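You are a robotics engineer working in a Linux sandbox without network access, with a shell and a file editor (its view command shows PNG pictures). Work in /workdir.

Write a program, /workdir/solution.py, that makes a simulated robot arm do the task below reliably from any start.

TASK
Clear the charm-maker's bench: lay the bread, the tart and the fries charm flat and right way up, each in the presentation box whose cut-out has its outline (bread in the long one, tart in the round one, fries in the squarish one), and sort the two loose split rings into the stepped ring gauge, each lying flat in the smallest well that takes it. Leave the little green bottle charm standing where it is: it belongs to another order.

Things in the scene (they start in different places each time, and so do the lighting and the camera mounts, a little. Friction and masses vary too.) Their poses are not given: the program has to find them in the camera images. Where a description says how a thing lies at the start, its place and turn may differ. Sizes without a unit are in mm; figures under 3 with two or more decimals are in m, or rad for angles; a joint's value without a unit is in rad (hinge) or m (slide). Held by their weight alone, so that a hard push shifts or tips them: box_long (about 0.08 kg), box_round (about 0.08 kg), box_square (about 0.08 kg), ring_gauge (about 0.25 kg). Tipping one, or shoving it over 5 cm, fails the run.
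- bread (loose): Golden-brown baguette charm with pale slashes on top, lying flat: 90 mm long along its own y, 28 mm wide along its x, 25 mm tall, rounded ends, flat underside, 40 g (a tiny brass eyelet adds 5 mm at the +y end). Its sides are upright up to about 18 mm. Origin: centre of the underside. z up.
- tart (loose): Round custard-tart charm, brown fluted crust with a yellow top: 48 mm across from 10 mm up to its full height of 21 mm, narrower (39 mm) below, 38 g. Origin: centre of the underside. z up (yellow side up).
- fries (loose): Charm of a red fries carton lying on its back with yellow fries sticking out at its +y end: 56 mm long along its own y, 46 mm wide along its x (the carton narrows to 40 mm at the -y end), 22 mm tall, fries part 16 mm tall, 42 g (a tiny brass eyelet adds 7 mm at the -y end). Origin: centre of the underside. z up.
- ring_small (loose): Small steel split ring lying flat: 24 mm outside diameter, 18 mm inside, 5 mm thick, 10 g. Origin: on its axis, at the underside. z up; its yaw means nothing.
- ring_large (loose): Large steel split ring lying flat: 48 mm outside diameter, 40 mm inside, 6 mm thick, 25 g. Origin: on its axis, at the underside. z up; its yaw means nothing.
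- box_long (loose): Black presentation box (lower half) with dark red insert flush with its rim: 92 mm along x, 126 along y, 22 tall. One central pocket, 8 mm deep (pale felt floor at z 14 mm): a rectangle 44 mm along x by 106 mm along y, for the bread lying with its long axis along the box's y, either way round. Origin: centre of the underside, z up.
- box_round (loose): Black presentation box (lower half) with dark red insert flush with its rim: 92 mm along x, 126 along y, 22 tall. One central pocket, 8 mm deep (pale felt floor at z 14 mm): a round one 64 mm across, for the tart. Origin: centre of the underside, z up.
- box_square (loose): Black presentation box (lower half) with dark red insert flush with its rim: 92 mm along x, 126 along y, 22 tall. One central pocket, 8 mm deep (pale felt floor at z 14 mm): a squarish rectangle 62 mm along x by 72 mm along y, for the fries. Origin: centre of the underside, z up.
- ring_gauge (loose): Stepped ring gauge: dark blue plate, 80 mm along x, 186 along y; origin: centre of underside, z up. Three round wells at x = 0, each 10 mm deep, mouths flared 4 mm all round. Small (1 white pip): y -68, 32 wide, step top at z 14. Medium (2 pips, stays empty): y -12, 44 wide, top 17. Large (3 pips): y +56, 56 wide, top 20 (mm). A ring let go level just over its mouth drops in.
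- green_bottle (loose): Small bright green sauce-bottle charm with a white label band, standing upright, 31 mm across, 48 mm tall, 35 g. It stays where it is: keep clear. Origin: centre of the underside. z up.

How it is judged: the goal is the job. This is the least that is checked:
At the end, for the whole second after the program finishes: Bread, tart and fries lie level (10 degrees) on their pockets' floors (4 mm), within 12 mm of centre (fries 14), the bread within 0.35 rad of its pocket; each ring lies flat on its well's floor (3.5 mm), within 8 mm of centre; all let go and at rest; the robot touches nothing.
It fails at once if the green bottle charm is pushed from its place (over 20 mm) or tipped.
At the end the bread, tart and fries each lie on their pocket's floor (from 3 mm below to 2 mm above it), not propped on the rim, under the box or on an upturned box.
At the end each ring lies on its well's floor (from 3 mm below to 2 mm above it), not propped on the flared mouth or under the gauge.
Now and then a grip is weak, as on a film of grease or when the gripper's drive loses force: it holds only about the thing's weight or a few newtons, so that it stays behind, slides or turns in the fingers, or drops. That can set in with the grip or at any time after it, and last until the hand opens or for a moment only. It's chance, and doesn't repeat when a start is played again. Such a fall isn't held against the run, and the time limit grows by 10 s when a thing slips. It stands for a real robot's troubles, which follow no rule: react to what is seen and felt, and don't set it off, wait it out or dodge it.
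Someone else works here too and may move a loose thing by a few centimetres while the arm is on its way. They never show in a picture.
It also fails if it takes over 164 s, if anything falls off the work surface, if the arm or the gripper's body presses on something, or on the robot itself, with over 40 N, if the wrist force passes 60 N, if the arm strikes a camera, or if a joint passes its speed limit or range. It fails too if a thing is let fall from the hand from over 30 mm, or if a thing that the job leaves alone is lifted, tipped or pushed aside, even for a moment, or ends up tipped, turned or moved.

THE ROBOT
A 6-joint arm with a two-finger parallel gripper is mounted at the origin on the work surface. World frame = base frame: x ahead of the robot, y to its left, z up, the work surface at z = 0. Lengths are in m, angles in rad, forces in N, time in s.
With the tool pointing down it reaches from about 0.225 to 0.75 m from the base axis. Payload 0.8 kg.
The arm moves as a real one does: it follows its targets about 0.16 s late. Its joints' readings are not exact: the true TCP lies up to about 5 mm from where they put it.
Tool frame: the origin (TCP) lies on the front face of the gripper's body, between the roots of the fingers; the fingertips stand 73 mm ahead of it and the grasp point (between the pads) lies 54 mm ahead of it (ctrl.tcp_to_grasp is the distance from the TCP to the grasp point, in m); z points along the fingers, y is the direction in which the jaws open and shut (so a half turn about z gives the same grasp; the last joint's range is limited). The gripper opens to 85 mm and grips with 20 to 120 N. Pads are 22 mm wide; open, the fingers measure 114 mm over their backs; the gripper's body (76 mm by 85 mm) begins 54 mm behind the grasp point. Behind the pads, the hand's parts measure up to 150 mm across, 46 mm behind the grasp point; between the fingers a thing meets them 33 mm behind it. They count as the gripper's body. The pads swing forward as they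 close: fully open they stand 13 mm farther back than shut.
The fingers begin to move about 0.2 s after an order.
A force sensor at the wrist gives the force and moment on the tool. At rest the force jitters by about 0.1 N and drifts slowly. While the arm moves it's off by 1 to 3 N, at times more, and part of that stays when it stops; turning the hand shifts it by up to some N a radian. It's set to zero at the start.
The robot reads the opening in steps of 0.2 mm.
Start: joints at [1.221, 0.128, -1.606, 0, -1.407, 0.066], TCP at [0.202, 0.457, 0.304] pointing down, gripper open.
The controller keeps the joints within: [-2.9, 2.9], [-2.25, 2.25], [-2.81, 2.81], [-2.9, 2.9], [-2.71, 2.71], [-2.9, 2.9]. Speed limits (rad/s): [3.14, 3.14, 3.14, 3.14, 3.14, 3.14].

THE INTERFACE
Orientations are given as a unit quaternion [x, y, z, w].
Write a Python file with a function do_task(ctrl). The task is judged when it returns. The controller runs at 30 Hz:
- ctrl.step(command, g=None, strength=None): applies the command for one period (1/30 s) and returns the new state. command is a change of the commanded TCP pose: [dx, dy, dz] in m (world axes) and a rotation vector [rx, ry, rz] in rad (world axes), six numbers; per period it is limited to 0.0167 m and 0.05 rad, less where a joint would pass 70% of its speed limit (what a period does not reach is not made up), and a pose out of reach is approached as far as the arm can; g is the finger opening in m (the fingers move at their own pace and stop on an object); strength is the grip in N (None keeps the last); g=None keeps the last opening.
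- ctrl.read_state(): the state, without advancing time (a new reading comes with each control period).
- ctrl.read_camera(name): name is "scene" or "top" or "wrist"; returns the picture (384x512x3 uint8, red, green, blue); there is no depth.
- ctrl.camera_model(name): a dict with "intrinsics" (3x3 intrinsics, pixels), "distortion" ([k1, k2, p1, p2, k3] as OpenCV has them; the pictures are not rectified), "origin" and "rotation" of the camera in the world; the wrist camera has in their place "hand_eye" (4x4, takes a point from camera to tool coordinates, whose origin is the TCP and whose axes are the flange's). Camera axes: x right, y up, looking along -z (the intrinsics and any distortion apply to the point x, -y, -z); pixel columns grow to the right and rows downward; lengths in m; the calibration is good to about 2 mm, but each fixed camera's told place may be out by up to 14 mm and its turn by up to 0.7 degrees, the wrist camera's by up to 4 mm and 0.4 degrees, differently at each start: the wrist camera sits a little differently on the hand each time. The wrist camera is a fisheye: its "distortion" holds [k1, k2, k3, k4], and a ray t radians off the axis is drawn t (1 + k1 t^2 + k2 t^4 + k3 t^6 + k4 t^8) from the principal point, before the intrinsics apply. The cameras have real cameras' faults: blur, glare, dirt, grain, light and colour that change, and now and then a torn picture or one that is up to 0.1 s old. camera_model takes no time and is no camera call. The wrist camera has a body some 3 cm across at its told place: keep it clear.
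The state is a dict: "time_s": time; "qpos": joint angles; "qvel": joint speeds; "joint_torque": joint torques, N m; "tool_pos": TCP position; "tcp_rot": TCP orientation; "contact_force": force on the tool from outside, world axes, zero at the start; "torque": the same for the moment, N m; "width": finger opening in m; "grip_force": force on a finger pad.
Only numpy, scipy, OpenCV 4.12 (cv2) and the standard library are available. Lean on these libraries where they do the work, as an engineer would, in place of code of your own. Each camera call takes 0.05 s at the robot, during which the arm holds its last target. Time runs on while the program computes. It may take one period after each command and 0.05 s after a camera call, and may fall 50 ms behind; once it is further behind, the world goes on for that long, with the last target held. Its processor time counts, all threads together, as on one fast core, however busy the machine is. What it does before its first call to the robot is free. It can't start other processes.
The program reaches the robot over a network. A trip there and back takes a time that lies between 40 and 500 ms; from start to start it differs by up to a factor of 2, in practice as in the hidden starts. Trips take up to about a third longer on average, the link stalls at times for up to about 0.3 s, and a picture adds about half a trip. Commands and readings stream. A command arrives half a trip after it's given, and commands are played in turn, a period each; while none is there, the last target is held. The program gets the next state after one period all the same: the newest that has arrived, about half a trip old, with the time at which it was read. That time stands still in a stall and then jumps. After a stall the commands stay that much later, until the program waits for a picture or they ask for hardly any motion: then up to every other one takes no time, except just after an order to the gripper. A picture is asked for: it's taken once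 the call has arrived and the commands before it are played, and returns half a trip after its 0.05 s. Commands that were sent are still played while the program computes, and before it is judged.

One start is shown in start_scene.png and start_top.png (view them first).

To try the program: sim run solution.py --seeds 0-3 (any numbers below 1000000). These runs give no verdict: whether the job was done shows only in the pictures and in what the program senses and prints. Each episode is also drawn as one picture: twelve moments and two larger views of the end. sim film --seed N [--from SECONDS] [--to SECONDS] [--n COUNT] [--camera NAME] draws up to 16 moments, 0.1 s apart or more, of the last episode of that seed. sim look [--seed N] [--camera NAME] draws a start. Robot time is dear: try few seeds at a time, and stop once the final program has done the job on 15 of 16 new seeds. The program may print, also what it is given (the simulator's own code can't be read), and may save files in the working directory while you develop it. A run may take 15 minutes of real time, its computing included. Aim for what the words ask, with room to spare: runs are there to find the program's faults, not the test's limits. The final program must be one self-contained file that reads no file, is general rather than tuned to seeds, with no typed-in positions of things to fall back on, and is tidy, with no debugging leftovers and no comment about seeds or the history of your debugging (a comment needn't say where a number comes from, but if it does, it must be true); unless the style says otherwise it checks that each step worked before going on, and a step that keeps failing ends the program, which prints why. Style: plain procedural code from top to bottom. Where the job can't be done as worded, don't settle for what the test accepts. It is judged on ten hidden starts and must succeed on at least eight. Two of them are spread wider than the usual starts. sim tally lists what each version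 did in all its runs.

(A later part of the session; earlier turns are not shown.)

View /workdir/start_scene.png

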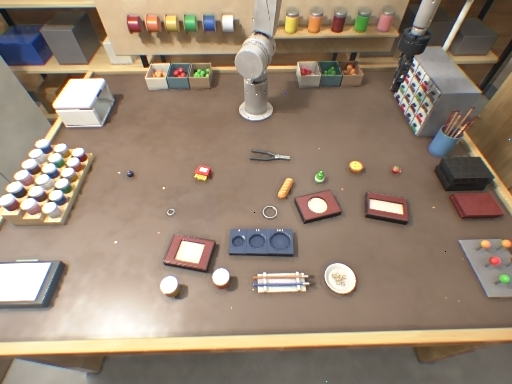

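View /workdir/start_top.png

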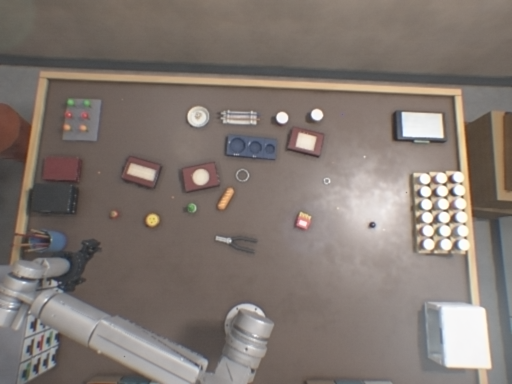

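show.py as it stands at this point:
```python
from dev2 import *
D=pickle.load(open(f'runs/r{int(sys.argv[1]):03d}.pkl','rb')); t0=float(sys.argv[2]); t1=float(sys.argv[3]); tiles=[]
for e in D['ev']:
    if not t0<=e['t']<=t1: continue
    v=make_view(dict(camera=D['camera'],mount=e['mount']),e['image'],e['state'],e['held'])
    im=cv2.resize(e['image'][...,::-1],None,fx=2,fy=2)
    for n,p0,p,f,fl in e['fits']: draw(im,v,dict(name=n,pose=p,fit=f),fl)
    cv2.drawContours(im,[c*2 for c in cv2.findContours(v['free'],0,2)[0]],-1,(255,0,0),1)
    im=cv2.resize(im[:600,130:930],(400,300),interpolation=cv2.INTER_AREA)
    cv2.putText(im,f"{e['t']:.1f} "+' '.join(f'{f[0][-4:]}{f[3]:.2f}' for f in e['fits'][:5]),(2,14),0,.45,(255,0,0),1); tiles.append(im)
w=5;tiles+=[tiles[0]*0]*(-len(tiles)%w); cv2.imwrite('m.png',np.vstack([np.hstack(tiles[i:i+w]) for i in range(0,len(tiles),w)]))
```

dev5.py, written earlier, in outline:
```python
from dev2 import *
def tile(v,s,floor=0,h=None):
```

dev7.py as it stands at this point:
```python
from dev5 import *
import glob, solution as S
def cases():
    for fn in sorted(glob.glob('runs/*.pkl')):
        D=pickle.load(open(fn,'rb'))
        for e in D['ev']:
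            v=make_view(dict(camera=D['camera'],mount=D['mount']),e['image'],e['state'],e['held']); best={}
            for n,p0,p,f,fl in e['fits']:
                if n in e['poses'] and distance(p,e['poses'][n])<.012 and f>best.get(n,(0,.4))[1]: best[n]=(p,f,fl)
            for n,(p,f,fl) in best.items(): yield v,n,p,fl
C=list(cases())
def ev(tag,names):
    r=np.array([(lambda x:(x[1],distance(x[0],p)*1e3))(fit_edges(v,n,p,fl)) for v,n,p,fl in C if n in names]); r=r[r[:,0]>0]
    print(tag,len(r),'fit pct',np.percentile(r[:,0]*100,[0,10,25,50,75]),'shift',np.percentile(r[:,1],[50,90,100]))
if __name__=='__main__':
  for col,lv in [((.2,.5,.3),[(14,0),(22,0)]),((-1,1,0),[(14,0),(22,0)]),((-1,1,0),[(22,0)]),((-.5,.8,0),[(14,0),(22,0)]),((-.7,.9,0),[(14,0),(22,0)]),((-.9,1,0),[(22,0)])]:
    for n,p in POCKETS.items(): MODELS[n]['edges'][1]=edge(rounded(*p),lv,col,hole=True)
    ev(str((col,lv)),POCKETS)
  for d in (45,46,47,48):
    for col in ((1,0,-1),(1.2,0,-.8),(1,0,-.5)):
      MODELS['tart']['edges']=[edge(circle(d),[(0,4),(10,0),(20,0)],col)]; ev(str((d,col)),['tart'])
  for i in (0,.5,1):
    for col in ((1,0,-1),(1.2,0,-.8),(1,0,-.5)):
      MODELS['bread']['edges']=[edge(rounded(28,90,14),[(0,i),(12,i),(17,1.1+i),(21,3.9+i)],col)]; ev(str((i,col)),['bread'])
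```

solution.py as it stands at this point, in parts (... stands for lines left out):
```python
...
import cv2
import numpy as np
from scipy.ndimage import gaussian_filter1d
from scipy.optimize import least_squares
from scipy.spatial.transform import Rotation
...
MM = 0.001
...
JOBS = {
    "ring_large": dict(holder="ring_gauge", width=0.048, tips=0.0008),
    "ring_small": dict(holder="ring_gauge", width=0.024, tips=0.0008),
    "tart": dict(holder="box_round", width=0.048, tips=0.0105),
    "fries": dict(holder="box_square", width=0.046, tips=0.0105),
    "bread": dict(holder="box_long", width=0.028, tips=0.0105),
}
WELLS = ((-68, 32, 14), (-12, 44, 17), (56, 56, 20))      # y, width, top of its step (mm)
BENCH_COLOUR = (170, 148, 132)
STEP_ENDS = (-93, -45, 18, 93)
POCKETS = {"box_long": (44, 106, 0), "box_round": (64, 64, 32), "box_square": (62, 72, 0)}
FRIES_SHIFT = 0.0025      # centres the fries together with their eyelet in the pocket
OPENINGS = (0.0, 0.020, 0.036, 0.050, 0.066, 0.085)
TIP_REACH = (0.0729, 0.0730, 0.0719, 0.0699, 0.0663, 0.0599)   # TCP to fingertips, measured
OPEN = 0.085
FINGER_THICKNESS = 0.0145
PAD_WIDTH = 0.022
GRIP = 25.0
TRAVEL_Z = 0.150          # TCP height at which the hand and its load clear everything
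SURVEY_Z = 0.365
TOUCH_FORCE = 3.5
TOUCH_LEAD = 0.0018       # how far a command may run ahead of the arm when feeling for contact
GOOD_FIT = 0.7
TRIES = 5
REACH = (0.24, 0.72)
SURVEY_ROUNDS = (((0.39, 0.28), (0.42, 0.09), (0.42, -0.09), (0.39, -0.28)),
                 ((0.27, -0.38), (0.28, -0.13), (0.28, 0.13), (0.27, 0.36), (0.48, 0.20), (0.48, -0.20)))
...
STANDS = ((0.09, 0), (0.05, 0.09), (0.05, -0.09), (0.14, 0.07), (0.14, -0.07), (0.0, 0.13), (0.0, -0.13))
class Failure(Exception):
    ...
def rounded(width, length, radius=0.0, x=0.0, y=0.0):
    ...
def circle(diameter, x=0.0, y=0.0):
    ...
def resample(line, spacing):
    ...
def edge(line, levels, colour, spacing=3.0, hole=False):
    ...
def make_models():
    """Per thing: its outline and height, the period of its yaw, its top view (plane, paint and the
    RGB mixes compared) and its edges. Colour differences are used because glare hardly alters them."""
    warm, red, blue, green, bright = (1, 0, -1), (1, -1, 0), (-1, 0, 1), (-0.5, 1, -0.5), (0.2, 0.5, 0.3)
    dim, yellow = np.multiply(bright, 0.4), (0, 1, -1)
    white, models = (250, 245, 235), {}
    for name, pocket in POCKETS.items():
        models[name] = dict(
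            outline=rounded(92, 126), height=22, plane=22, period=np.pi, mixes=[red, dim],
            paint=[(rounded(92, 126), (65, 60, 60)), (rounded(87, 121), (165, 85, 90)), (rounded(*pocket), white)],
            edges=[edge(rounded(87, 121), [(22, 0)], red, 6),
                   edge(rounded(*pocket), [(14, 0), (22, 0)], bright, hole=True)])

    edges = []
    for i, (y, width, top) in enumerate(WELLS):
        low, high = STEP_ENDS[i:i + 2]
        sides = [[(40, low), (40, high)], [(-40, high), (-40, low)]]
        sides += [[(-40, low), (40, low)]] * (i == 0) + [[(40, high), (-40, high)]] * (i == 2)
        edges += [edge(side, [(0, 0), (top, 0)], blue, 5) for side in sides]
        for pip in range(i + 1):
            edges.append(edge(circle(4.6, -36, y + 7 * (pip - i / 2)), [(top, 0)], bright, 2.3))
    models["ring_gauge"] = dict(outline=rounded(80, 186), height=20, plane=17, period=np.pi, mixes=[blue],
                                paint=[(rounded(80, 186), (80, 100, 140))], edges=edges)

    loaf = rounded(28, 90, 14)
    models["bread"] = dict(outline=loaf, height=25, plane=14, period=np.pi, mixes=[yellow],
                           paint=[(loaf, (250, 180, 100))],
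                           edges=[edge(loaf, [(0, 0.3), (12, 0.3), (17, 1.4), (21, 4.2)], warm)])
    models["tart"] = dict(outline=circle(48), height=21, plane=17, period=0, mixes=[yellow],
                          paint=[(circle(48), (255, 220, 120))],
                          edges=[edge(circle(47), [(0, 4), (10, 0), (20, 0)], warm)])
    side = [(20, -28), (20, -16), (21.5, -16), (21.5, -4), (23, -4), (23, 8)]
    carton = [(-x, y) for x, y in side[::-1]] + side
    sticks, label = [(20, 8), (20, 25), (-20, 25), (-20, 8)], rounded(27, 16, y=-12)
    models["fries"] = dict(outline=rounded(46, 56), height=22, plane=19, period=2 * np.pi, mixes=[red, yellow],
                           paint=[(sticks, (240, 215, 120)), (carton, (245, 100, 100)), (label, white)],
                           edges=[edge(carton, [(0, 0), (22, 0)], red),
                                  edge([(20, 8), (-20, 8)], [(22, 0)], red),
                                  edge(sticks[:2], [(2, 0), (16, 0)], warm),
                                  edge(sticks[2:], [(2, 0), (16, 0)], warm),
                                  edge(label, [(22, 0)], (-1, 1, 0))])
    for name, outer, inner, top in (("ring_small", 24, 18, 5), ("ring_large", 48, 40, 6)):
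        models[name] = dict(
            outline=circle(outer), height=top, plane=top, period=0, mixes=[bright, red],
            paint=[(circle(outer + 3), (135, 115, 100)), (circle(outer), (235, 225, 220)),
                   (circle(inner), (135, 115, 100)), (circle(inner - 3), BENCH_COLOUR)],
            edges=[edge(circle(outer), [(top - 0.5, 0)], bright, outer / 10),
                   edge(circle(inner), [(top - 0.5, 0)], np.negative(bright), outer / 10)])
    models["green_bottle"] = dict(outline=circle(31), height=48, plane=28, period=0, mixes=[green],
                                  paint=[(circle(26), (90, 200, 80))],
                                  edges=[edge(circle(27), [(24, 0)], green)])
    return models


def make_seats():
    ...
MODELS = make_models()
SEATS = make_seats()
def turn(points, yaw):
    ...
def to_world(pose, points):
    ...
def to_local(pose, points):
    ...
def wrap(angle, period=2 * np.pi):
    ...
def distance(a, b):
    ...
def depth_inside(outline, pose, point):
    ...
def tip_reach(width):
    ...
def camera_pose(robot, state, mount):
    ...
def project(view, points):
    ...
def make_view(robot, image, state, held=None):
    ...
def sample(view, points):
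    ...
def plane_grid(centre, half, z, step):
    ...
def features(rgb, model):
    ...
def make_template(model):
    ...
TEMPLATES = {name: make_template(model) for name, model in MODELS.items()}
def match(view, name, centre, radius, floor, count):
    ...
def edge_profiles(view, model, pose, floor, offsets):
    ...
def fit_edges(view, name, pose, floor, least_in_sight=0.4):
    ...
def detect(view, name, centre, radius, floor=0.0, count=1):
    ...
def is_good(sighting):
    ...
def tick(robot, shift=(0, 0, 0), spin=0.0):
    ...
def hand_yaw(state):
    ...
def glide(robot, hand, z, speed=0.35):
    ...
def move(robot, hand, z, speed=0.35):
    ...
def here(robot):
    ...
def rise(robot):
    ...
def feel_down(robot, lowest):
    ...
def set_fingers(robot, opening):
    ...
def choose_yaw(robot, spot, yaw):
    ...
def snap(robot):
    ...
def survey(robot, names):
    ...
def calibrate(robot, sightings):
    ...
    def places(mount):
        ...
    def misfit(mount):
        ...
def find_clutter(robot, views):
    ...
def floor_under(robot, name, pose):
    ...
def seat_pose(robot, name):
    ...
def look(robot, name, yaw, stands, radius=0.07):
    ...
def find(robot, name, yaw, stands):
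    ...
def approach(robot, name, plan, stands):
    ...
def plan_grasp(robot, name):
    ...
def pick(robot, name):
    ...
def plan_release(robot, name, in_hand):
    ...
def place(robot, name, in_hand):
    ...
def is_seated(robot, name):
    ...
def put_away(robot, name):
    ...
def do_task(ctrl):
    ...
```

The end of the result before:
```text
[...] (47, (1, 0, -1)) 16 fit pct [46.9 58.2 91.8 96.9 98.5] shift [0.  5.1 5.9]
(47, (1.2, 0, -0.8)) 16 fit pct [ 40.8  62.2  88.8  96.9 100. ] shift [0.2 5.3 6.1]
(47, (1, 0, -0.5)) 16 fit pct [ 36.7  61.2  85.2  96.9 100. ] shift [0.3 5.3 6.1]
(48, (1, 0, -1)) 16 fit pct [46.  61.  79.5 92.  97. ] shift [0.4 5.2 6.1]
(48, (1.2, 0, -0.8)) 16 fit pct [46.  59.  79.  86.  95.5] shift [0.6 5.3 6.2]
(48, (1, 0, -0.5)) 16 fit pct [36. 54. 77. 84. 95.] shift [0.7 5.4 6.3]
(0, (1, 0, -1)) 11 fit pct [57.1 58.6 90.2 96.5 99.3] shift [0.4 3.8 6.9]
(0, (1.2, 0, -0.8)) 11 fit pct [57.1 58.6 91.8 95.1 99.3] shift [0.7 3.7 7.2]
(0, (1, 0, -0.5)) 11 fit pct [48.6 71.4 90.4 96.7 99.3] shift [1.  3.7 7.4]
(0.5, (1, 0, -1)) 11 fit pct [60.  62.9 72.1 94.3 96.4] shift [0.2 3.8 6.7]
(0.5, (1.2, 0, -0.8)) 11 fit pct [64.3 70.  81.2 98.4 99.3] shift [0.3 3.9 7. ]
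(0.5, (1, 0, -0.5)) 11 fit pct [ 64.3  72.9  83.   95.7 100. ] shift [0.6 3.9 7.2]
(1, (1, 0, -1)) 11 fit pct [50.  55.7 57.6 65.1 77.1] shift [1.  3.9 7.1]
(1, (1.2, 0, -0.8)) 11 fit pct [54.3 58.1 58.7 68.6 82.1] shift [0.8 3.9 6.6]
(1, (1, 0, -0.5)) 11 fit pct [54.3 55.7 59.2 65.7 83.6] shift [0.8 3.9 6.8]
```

```bash
cd /workdir; python3 show.py 2 40 200
```

View /workdir/m.png

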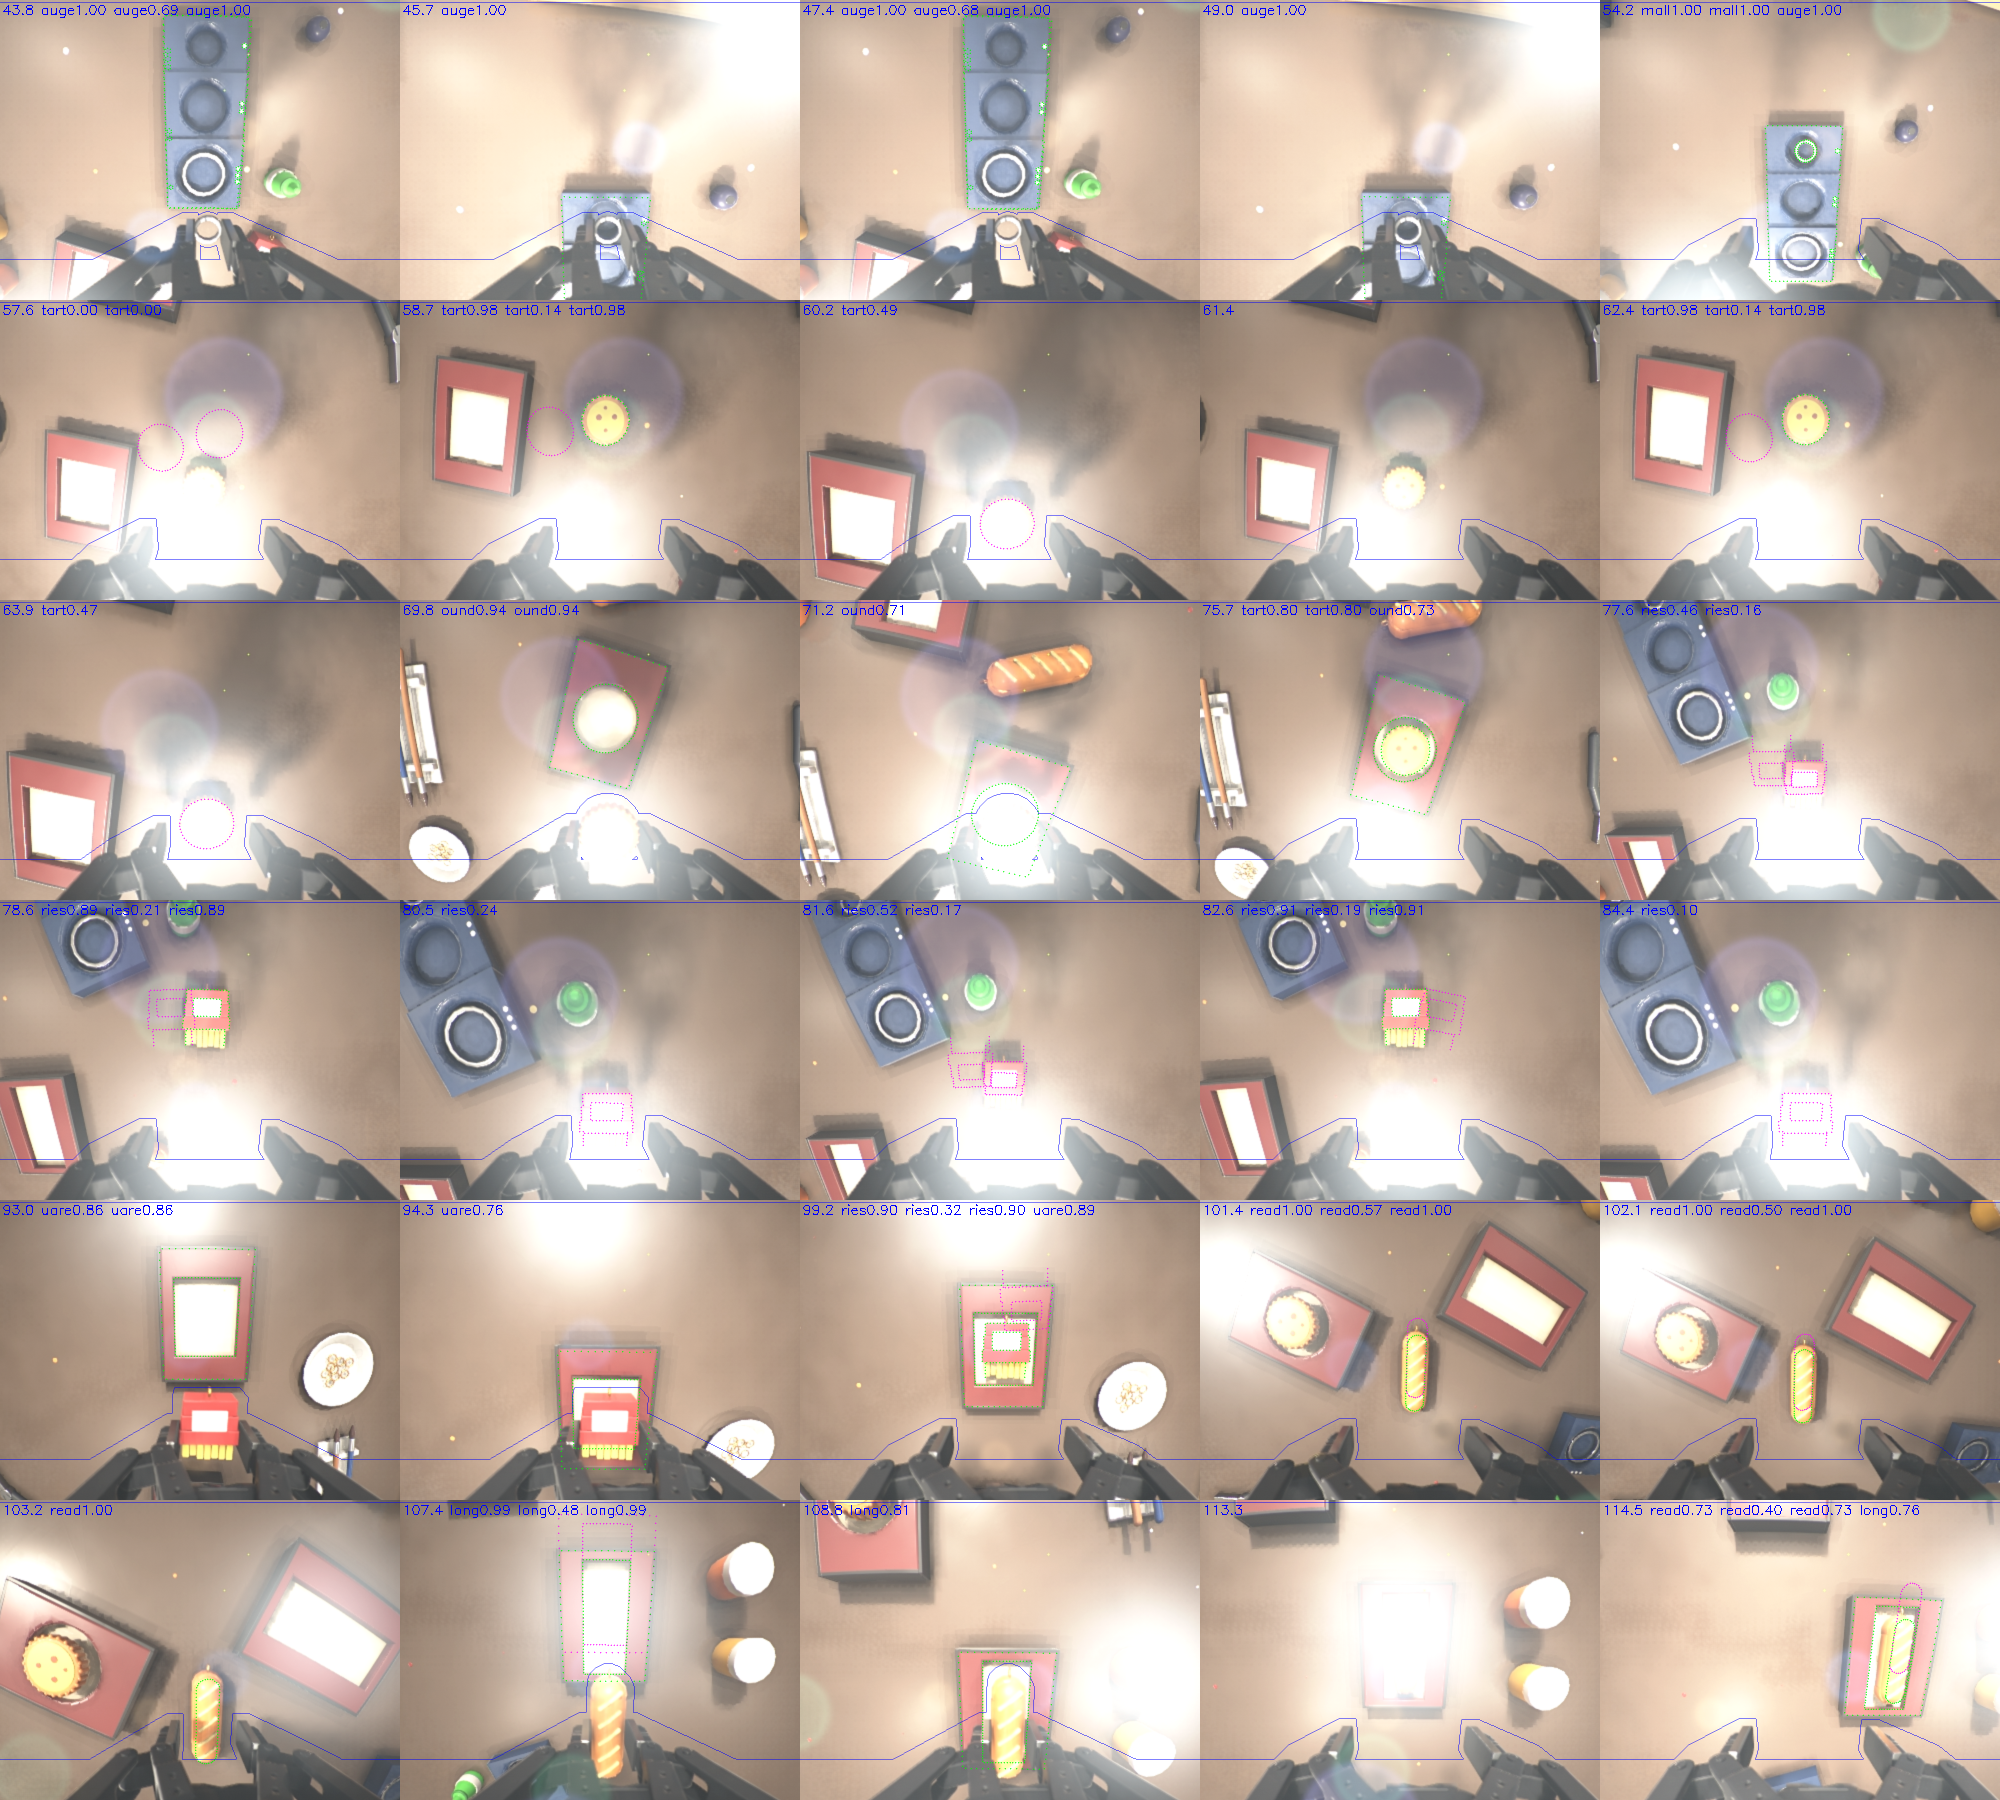

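```bash
cd /workdir; python3 - <<'E'
s=open('solution.py').read()
s=s.replace("[(14, 0), (22, 0)], bright, hole=True","[(14, 0), (22, 0)], (-0.6, 0.85, 0), hole=True")
s=s.replace("[(0, 0.3), (12, 0.3), (17, 1.4), (21, 4.2)], warm","[(0, 0.2), (12, 0.2), (17, 1.3), (21, 4.1)], warm")
s=s.replace("warm, red, blue, green, bright = (1, 0, -1)","warm, red, blue, green, bright = (1.1, 0, -0.8)")
open('solution.py','w').write(s)
E
cat > dev8.py <<'E'
from dev5 import *
import glob
for fn in sorted(glob.glob('runs/*.pkl'))[int(sys.argv[1]):]:
    D=pickle.load(open(fn,'rb')); print(fn,D['mount']*1e3)
    for name in sys.argv[2:]:
      ref=D['ev'][7]['poses'][name]
      for e in D['ev']:
        if not any(f[0]==name and f[3]>.7 for f in e['fits']): continue
        v=make_view(dict(camera=D['camera'],mount=D['mount']),e['image'],e['state'],e['held'])
        p0=max([f for f in e['fits'] if f[0]==name],key=lambda f:f[3])[2]
        p,f=fit_edges(v,name,p0,0,.1)
        best=max([(fit_edges(v,name,p0,z*MM,.1)[1],-abs(z),z) for z in range(-8,9,2)])
        print(name,f"{e['t']:5.1f} fit {f:.2f}",to_local(ref,p[:2])*1e3,f'{wrap(p[2]-ref[2],np.pi)*57:.1f} cam',to_local(ref,v['origin'][:2])*1e3,int(v['origin'][2]*1e3),f"yaw {wrap(hand_yaw(e['state'])-ref[2])*57:.0f}",best[0].__round__(2),best[2])
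E
python3 dev8.py 1 ring_gauge box_square ring_small
```

```text
runs/r001.pkl [ 1.1  0.7  3.5  0.3  0.7 -3.7 -3.9  4.5]
ring_gauge   5.8 fit 1.00 [0.2 0.4] 0.3 cam [ 85.6 167.2] 431 yaw -16 1.0 0
ring_gauge   7.8 fit 1.00 [-0.1 -0.7] 0.2 cam [ 4.2 -7.5] 432 yaw -16 1.0 0
ring_gauge  27.6 fit 1.00 [-0.  -1.1] -0.0 cam [13.8 20.8] 217 yaw -90 1.0 0
ring_gauge  29.0 fit 1.00 [-0.1 -1.7] -0.0 cam [ 13.7 -14.7] 176 yaw -90 1.0 0
ring_gauge  33.9 fit 1.00 [-0.2 -1.5] -0.1 cam [13.8 45.5] 217 yaw -90 1.0 0
ring_gauge  43.6 fit 1.00 [-0.1 -1.1] -0.0 cam [13.4 19. ] 217 yaw -90 1.0 0
ring_gauge  45.5 fit 1.00 [0.3 0.8] -0.4 cam [  13.7 -138.5] 172 yaw -90 1.0 0
ring_gauge  50.4 fit 0.96 [-0.3 -1.9] 0.1 cam [ 13.4 -78.9] 217 yaw -90 0.96 0
box_square   1.8 fit 0.91 [-0.8  0.8] -0.2 cam [-111.6  -49.6] 432 yaw -1 0.92 -4
box_square   3.8 fit 0.91 [-0.5  1.4] 0.4 cam [ -82.7 -240.2] 432 yaw -1 0.91 -2
box_square  13.6 fit 0.76 [ 0.3 -0.8] -0.1 cam [-102.7   -6.6] 246 yaw 34 0.86 -4
box_square  15.6 fit 0.88 [ 0.3 -1. ] 0.4 cam [-187.2    5.8] 247 yaw 108 0.98 -6
box_square  77.9 fit 0.71 [ 2.6 -1.5] 0.3 cam [-12.6 -20.1] 217 yaw 90 0.78 -8
box_square  79.3 fit 0.92 [ 2.9 -1.3] 1.0 cam [-10.2  64.9] 188 yaw 90 0.92 0
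ring_small   5.8 fit 1.00 [0.4 0.6] 0.0 cam [121.  184.1] 431 yaw 0 1.0 0
ring_small   7.8 fit 1.00 [-0.5 -0.5] 0.0 cam [91.2 -6.4] 432 yaw 0 1.0 0
ring_small  35.9 fit 1.00 [ 0.  -2.6] 0.0 cam [50.2 13.2] 216 yaw 0 1.0 0
ring_small  37.2 fit 1.00 [ 0.2 -2.9] 0.0 cam [70.4 10.2] 172 yaw 0 1.0 0
ring_small  50.4 fit 1.00 [102.4 -69.1] 0.0 cam [119.7 -72.5] 217 yaw -74 1.0 0
runs/r002.pkl [ 4.8 -1.   0.7 -0.6  1.4 -4.2 -5.8  1.9]
ring_gauge   7.5 fit 0.99 [-0.  -0.1] 0.2 cam [-14.1 113.9] 435 yaw -5 0.99 0
ring_gauge  26.7 fit 1.00 [-1.   0.3] 0.0 cam [15.3 17.8] 220 yaw -90 1.0 0
ring_gauge  27.9 fit 1.00 [-0.7  0. ] 0.0 cam [ 14.2 -16.4] 179 yaw -90 1.0 0
ring_gauge  32.9 fit 0.97 [-1.2  0.3] -0.1 cam [14.4 43.6] 220 yaw -90 0.97 0
ring_gauge  43.8 fit 1.00 [-1.   0.3] -0.0 cam [14.3 18.2] 220 yaw -90 1.0 0
ring_gauge  45.7 fit 1.00 [0.1 3.5] -0.3 cam [  14.3 -140.3] 175 yaw -90 1.0 0
ring_gauge  47.4 fit 1.00 [-1.1  0.4] -0.1 cam [14.2 17.4] 220 yaw -90 1.0 0
ring_gauge  49.0 fit 1.00 [-0.4  3.5] -0.1 cam [  14.2 -140. ] 175 yaw -90 1.0 0
ring_gauge  54.2 fit 1.00 [-0.9  0.2] -0.0 cam [ 13.9 -80.6] 220 yaw -90 1.0 0
box_square   1.8 fit 0.97 [ 0.2 -0.4] 0.3 cam [160.1  35.4] 435 yaw -167 0.98 2
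box_square  11.2 fit 0.87 [-0.   0.3] 0.1 cam [64.  62.7] 250 yaw 147 0.89 2
box_square  13.1 fit 0.99 [-0.1 -0.2] 0.3 cam [ 89.9 -24. ] 249 yaw -137 0.99 0
box_square  15.1 fit 0.96 [-0.2 -0.3] 0.4 cam [179.9 -22.3] 249 yaw -63 0.97 -2
box_square  93.0 fit 0.96 [-0.3 -0.5] 0.2 cam [14.8 16.3] 219 yaw -90 0.96 0
box_square  94.3 fit 0.73 [-0.1  0.6] -0.1 cam [ 14.8 -70.6] 190 yaw -89 0.81 -8
box_square  99.2 fit 0.99 [-0.1 -0.3] 0.2 cam [ 14.4 -14.4] 219 yaw -89 0.99 0
ring_small   1.8 fit 1.00 [-0.1 -0.2] 0.0 cam [ 13.1 119.2] 435 yaw 0 1.0 0
ring_small   3.6 fit 1.00 [0.6 0.3] 0.0 cam [ 43.9 -70.8] 435 yaw 0 1.0 0
ring_small  11.2 fit 1.00 [ 0.  -0.1] 0.0 cam [101.4  72.7] 250 yaw -44 1.0 0
ring_small  13.1 fit 1.00 [0.1 0.1] 0.0 cam [ 94.1 162.9] 249 yaw 30 1.0 0
ring_small  35.5 fit 1.00 [0.5 0.4] 0.0 cam [ 14.5 -52.6] 220 yaw -90 1.0 0
ring_small  36.7 fit 1.00 [0.9 0.2] 0.0 cam [ 15.2 -71.7] 176 yaw -90 1.0 0
ring_small  54.2 fit 1.00 [  39.5 -620.2] 0.0 cam [  58.3 -632.7] 220 yaw -85 1.0 0
```

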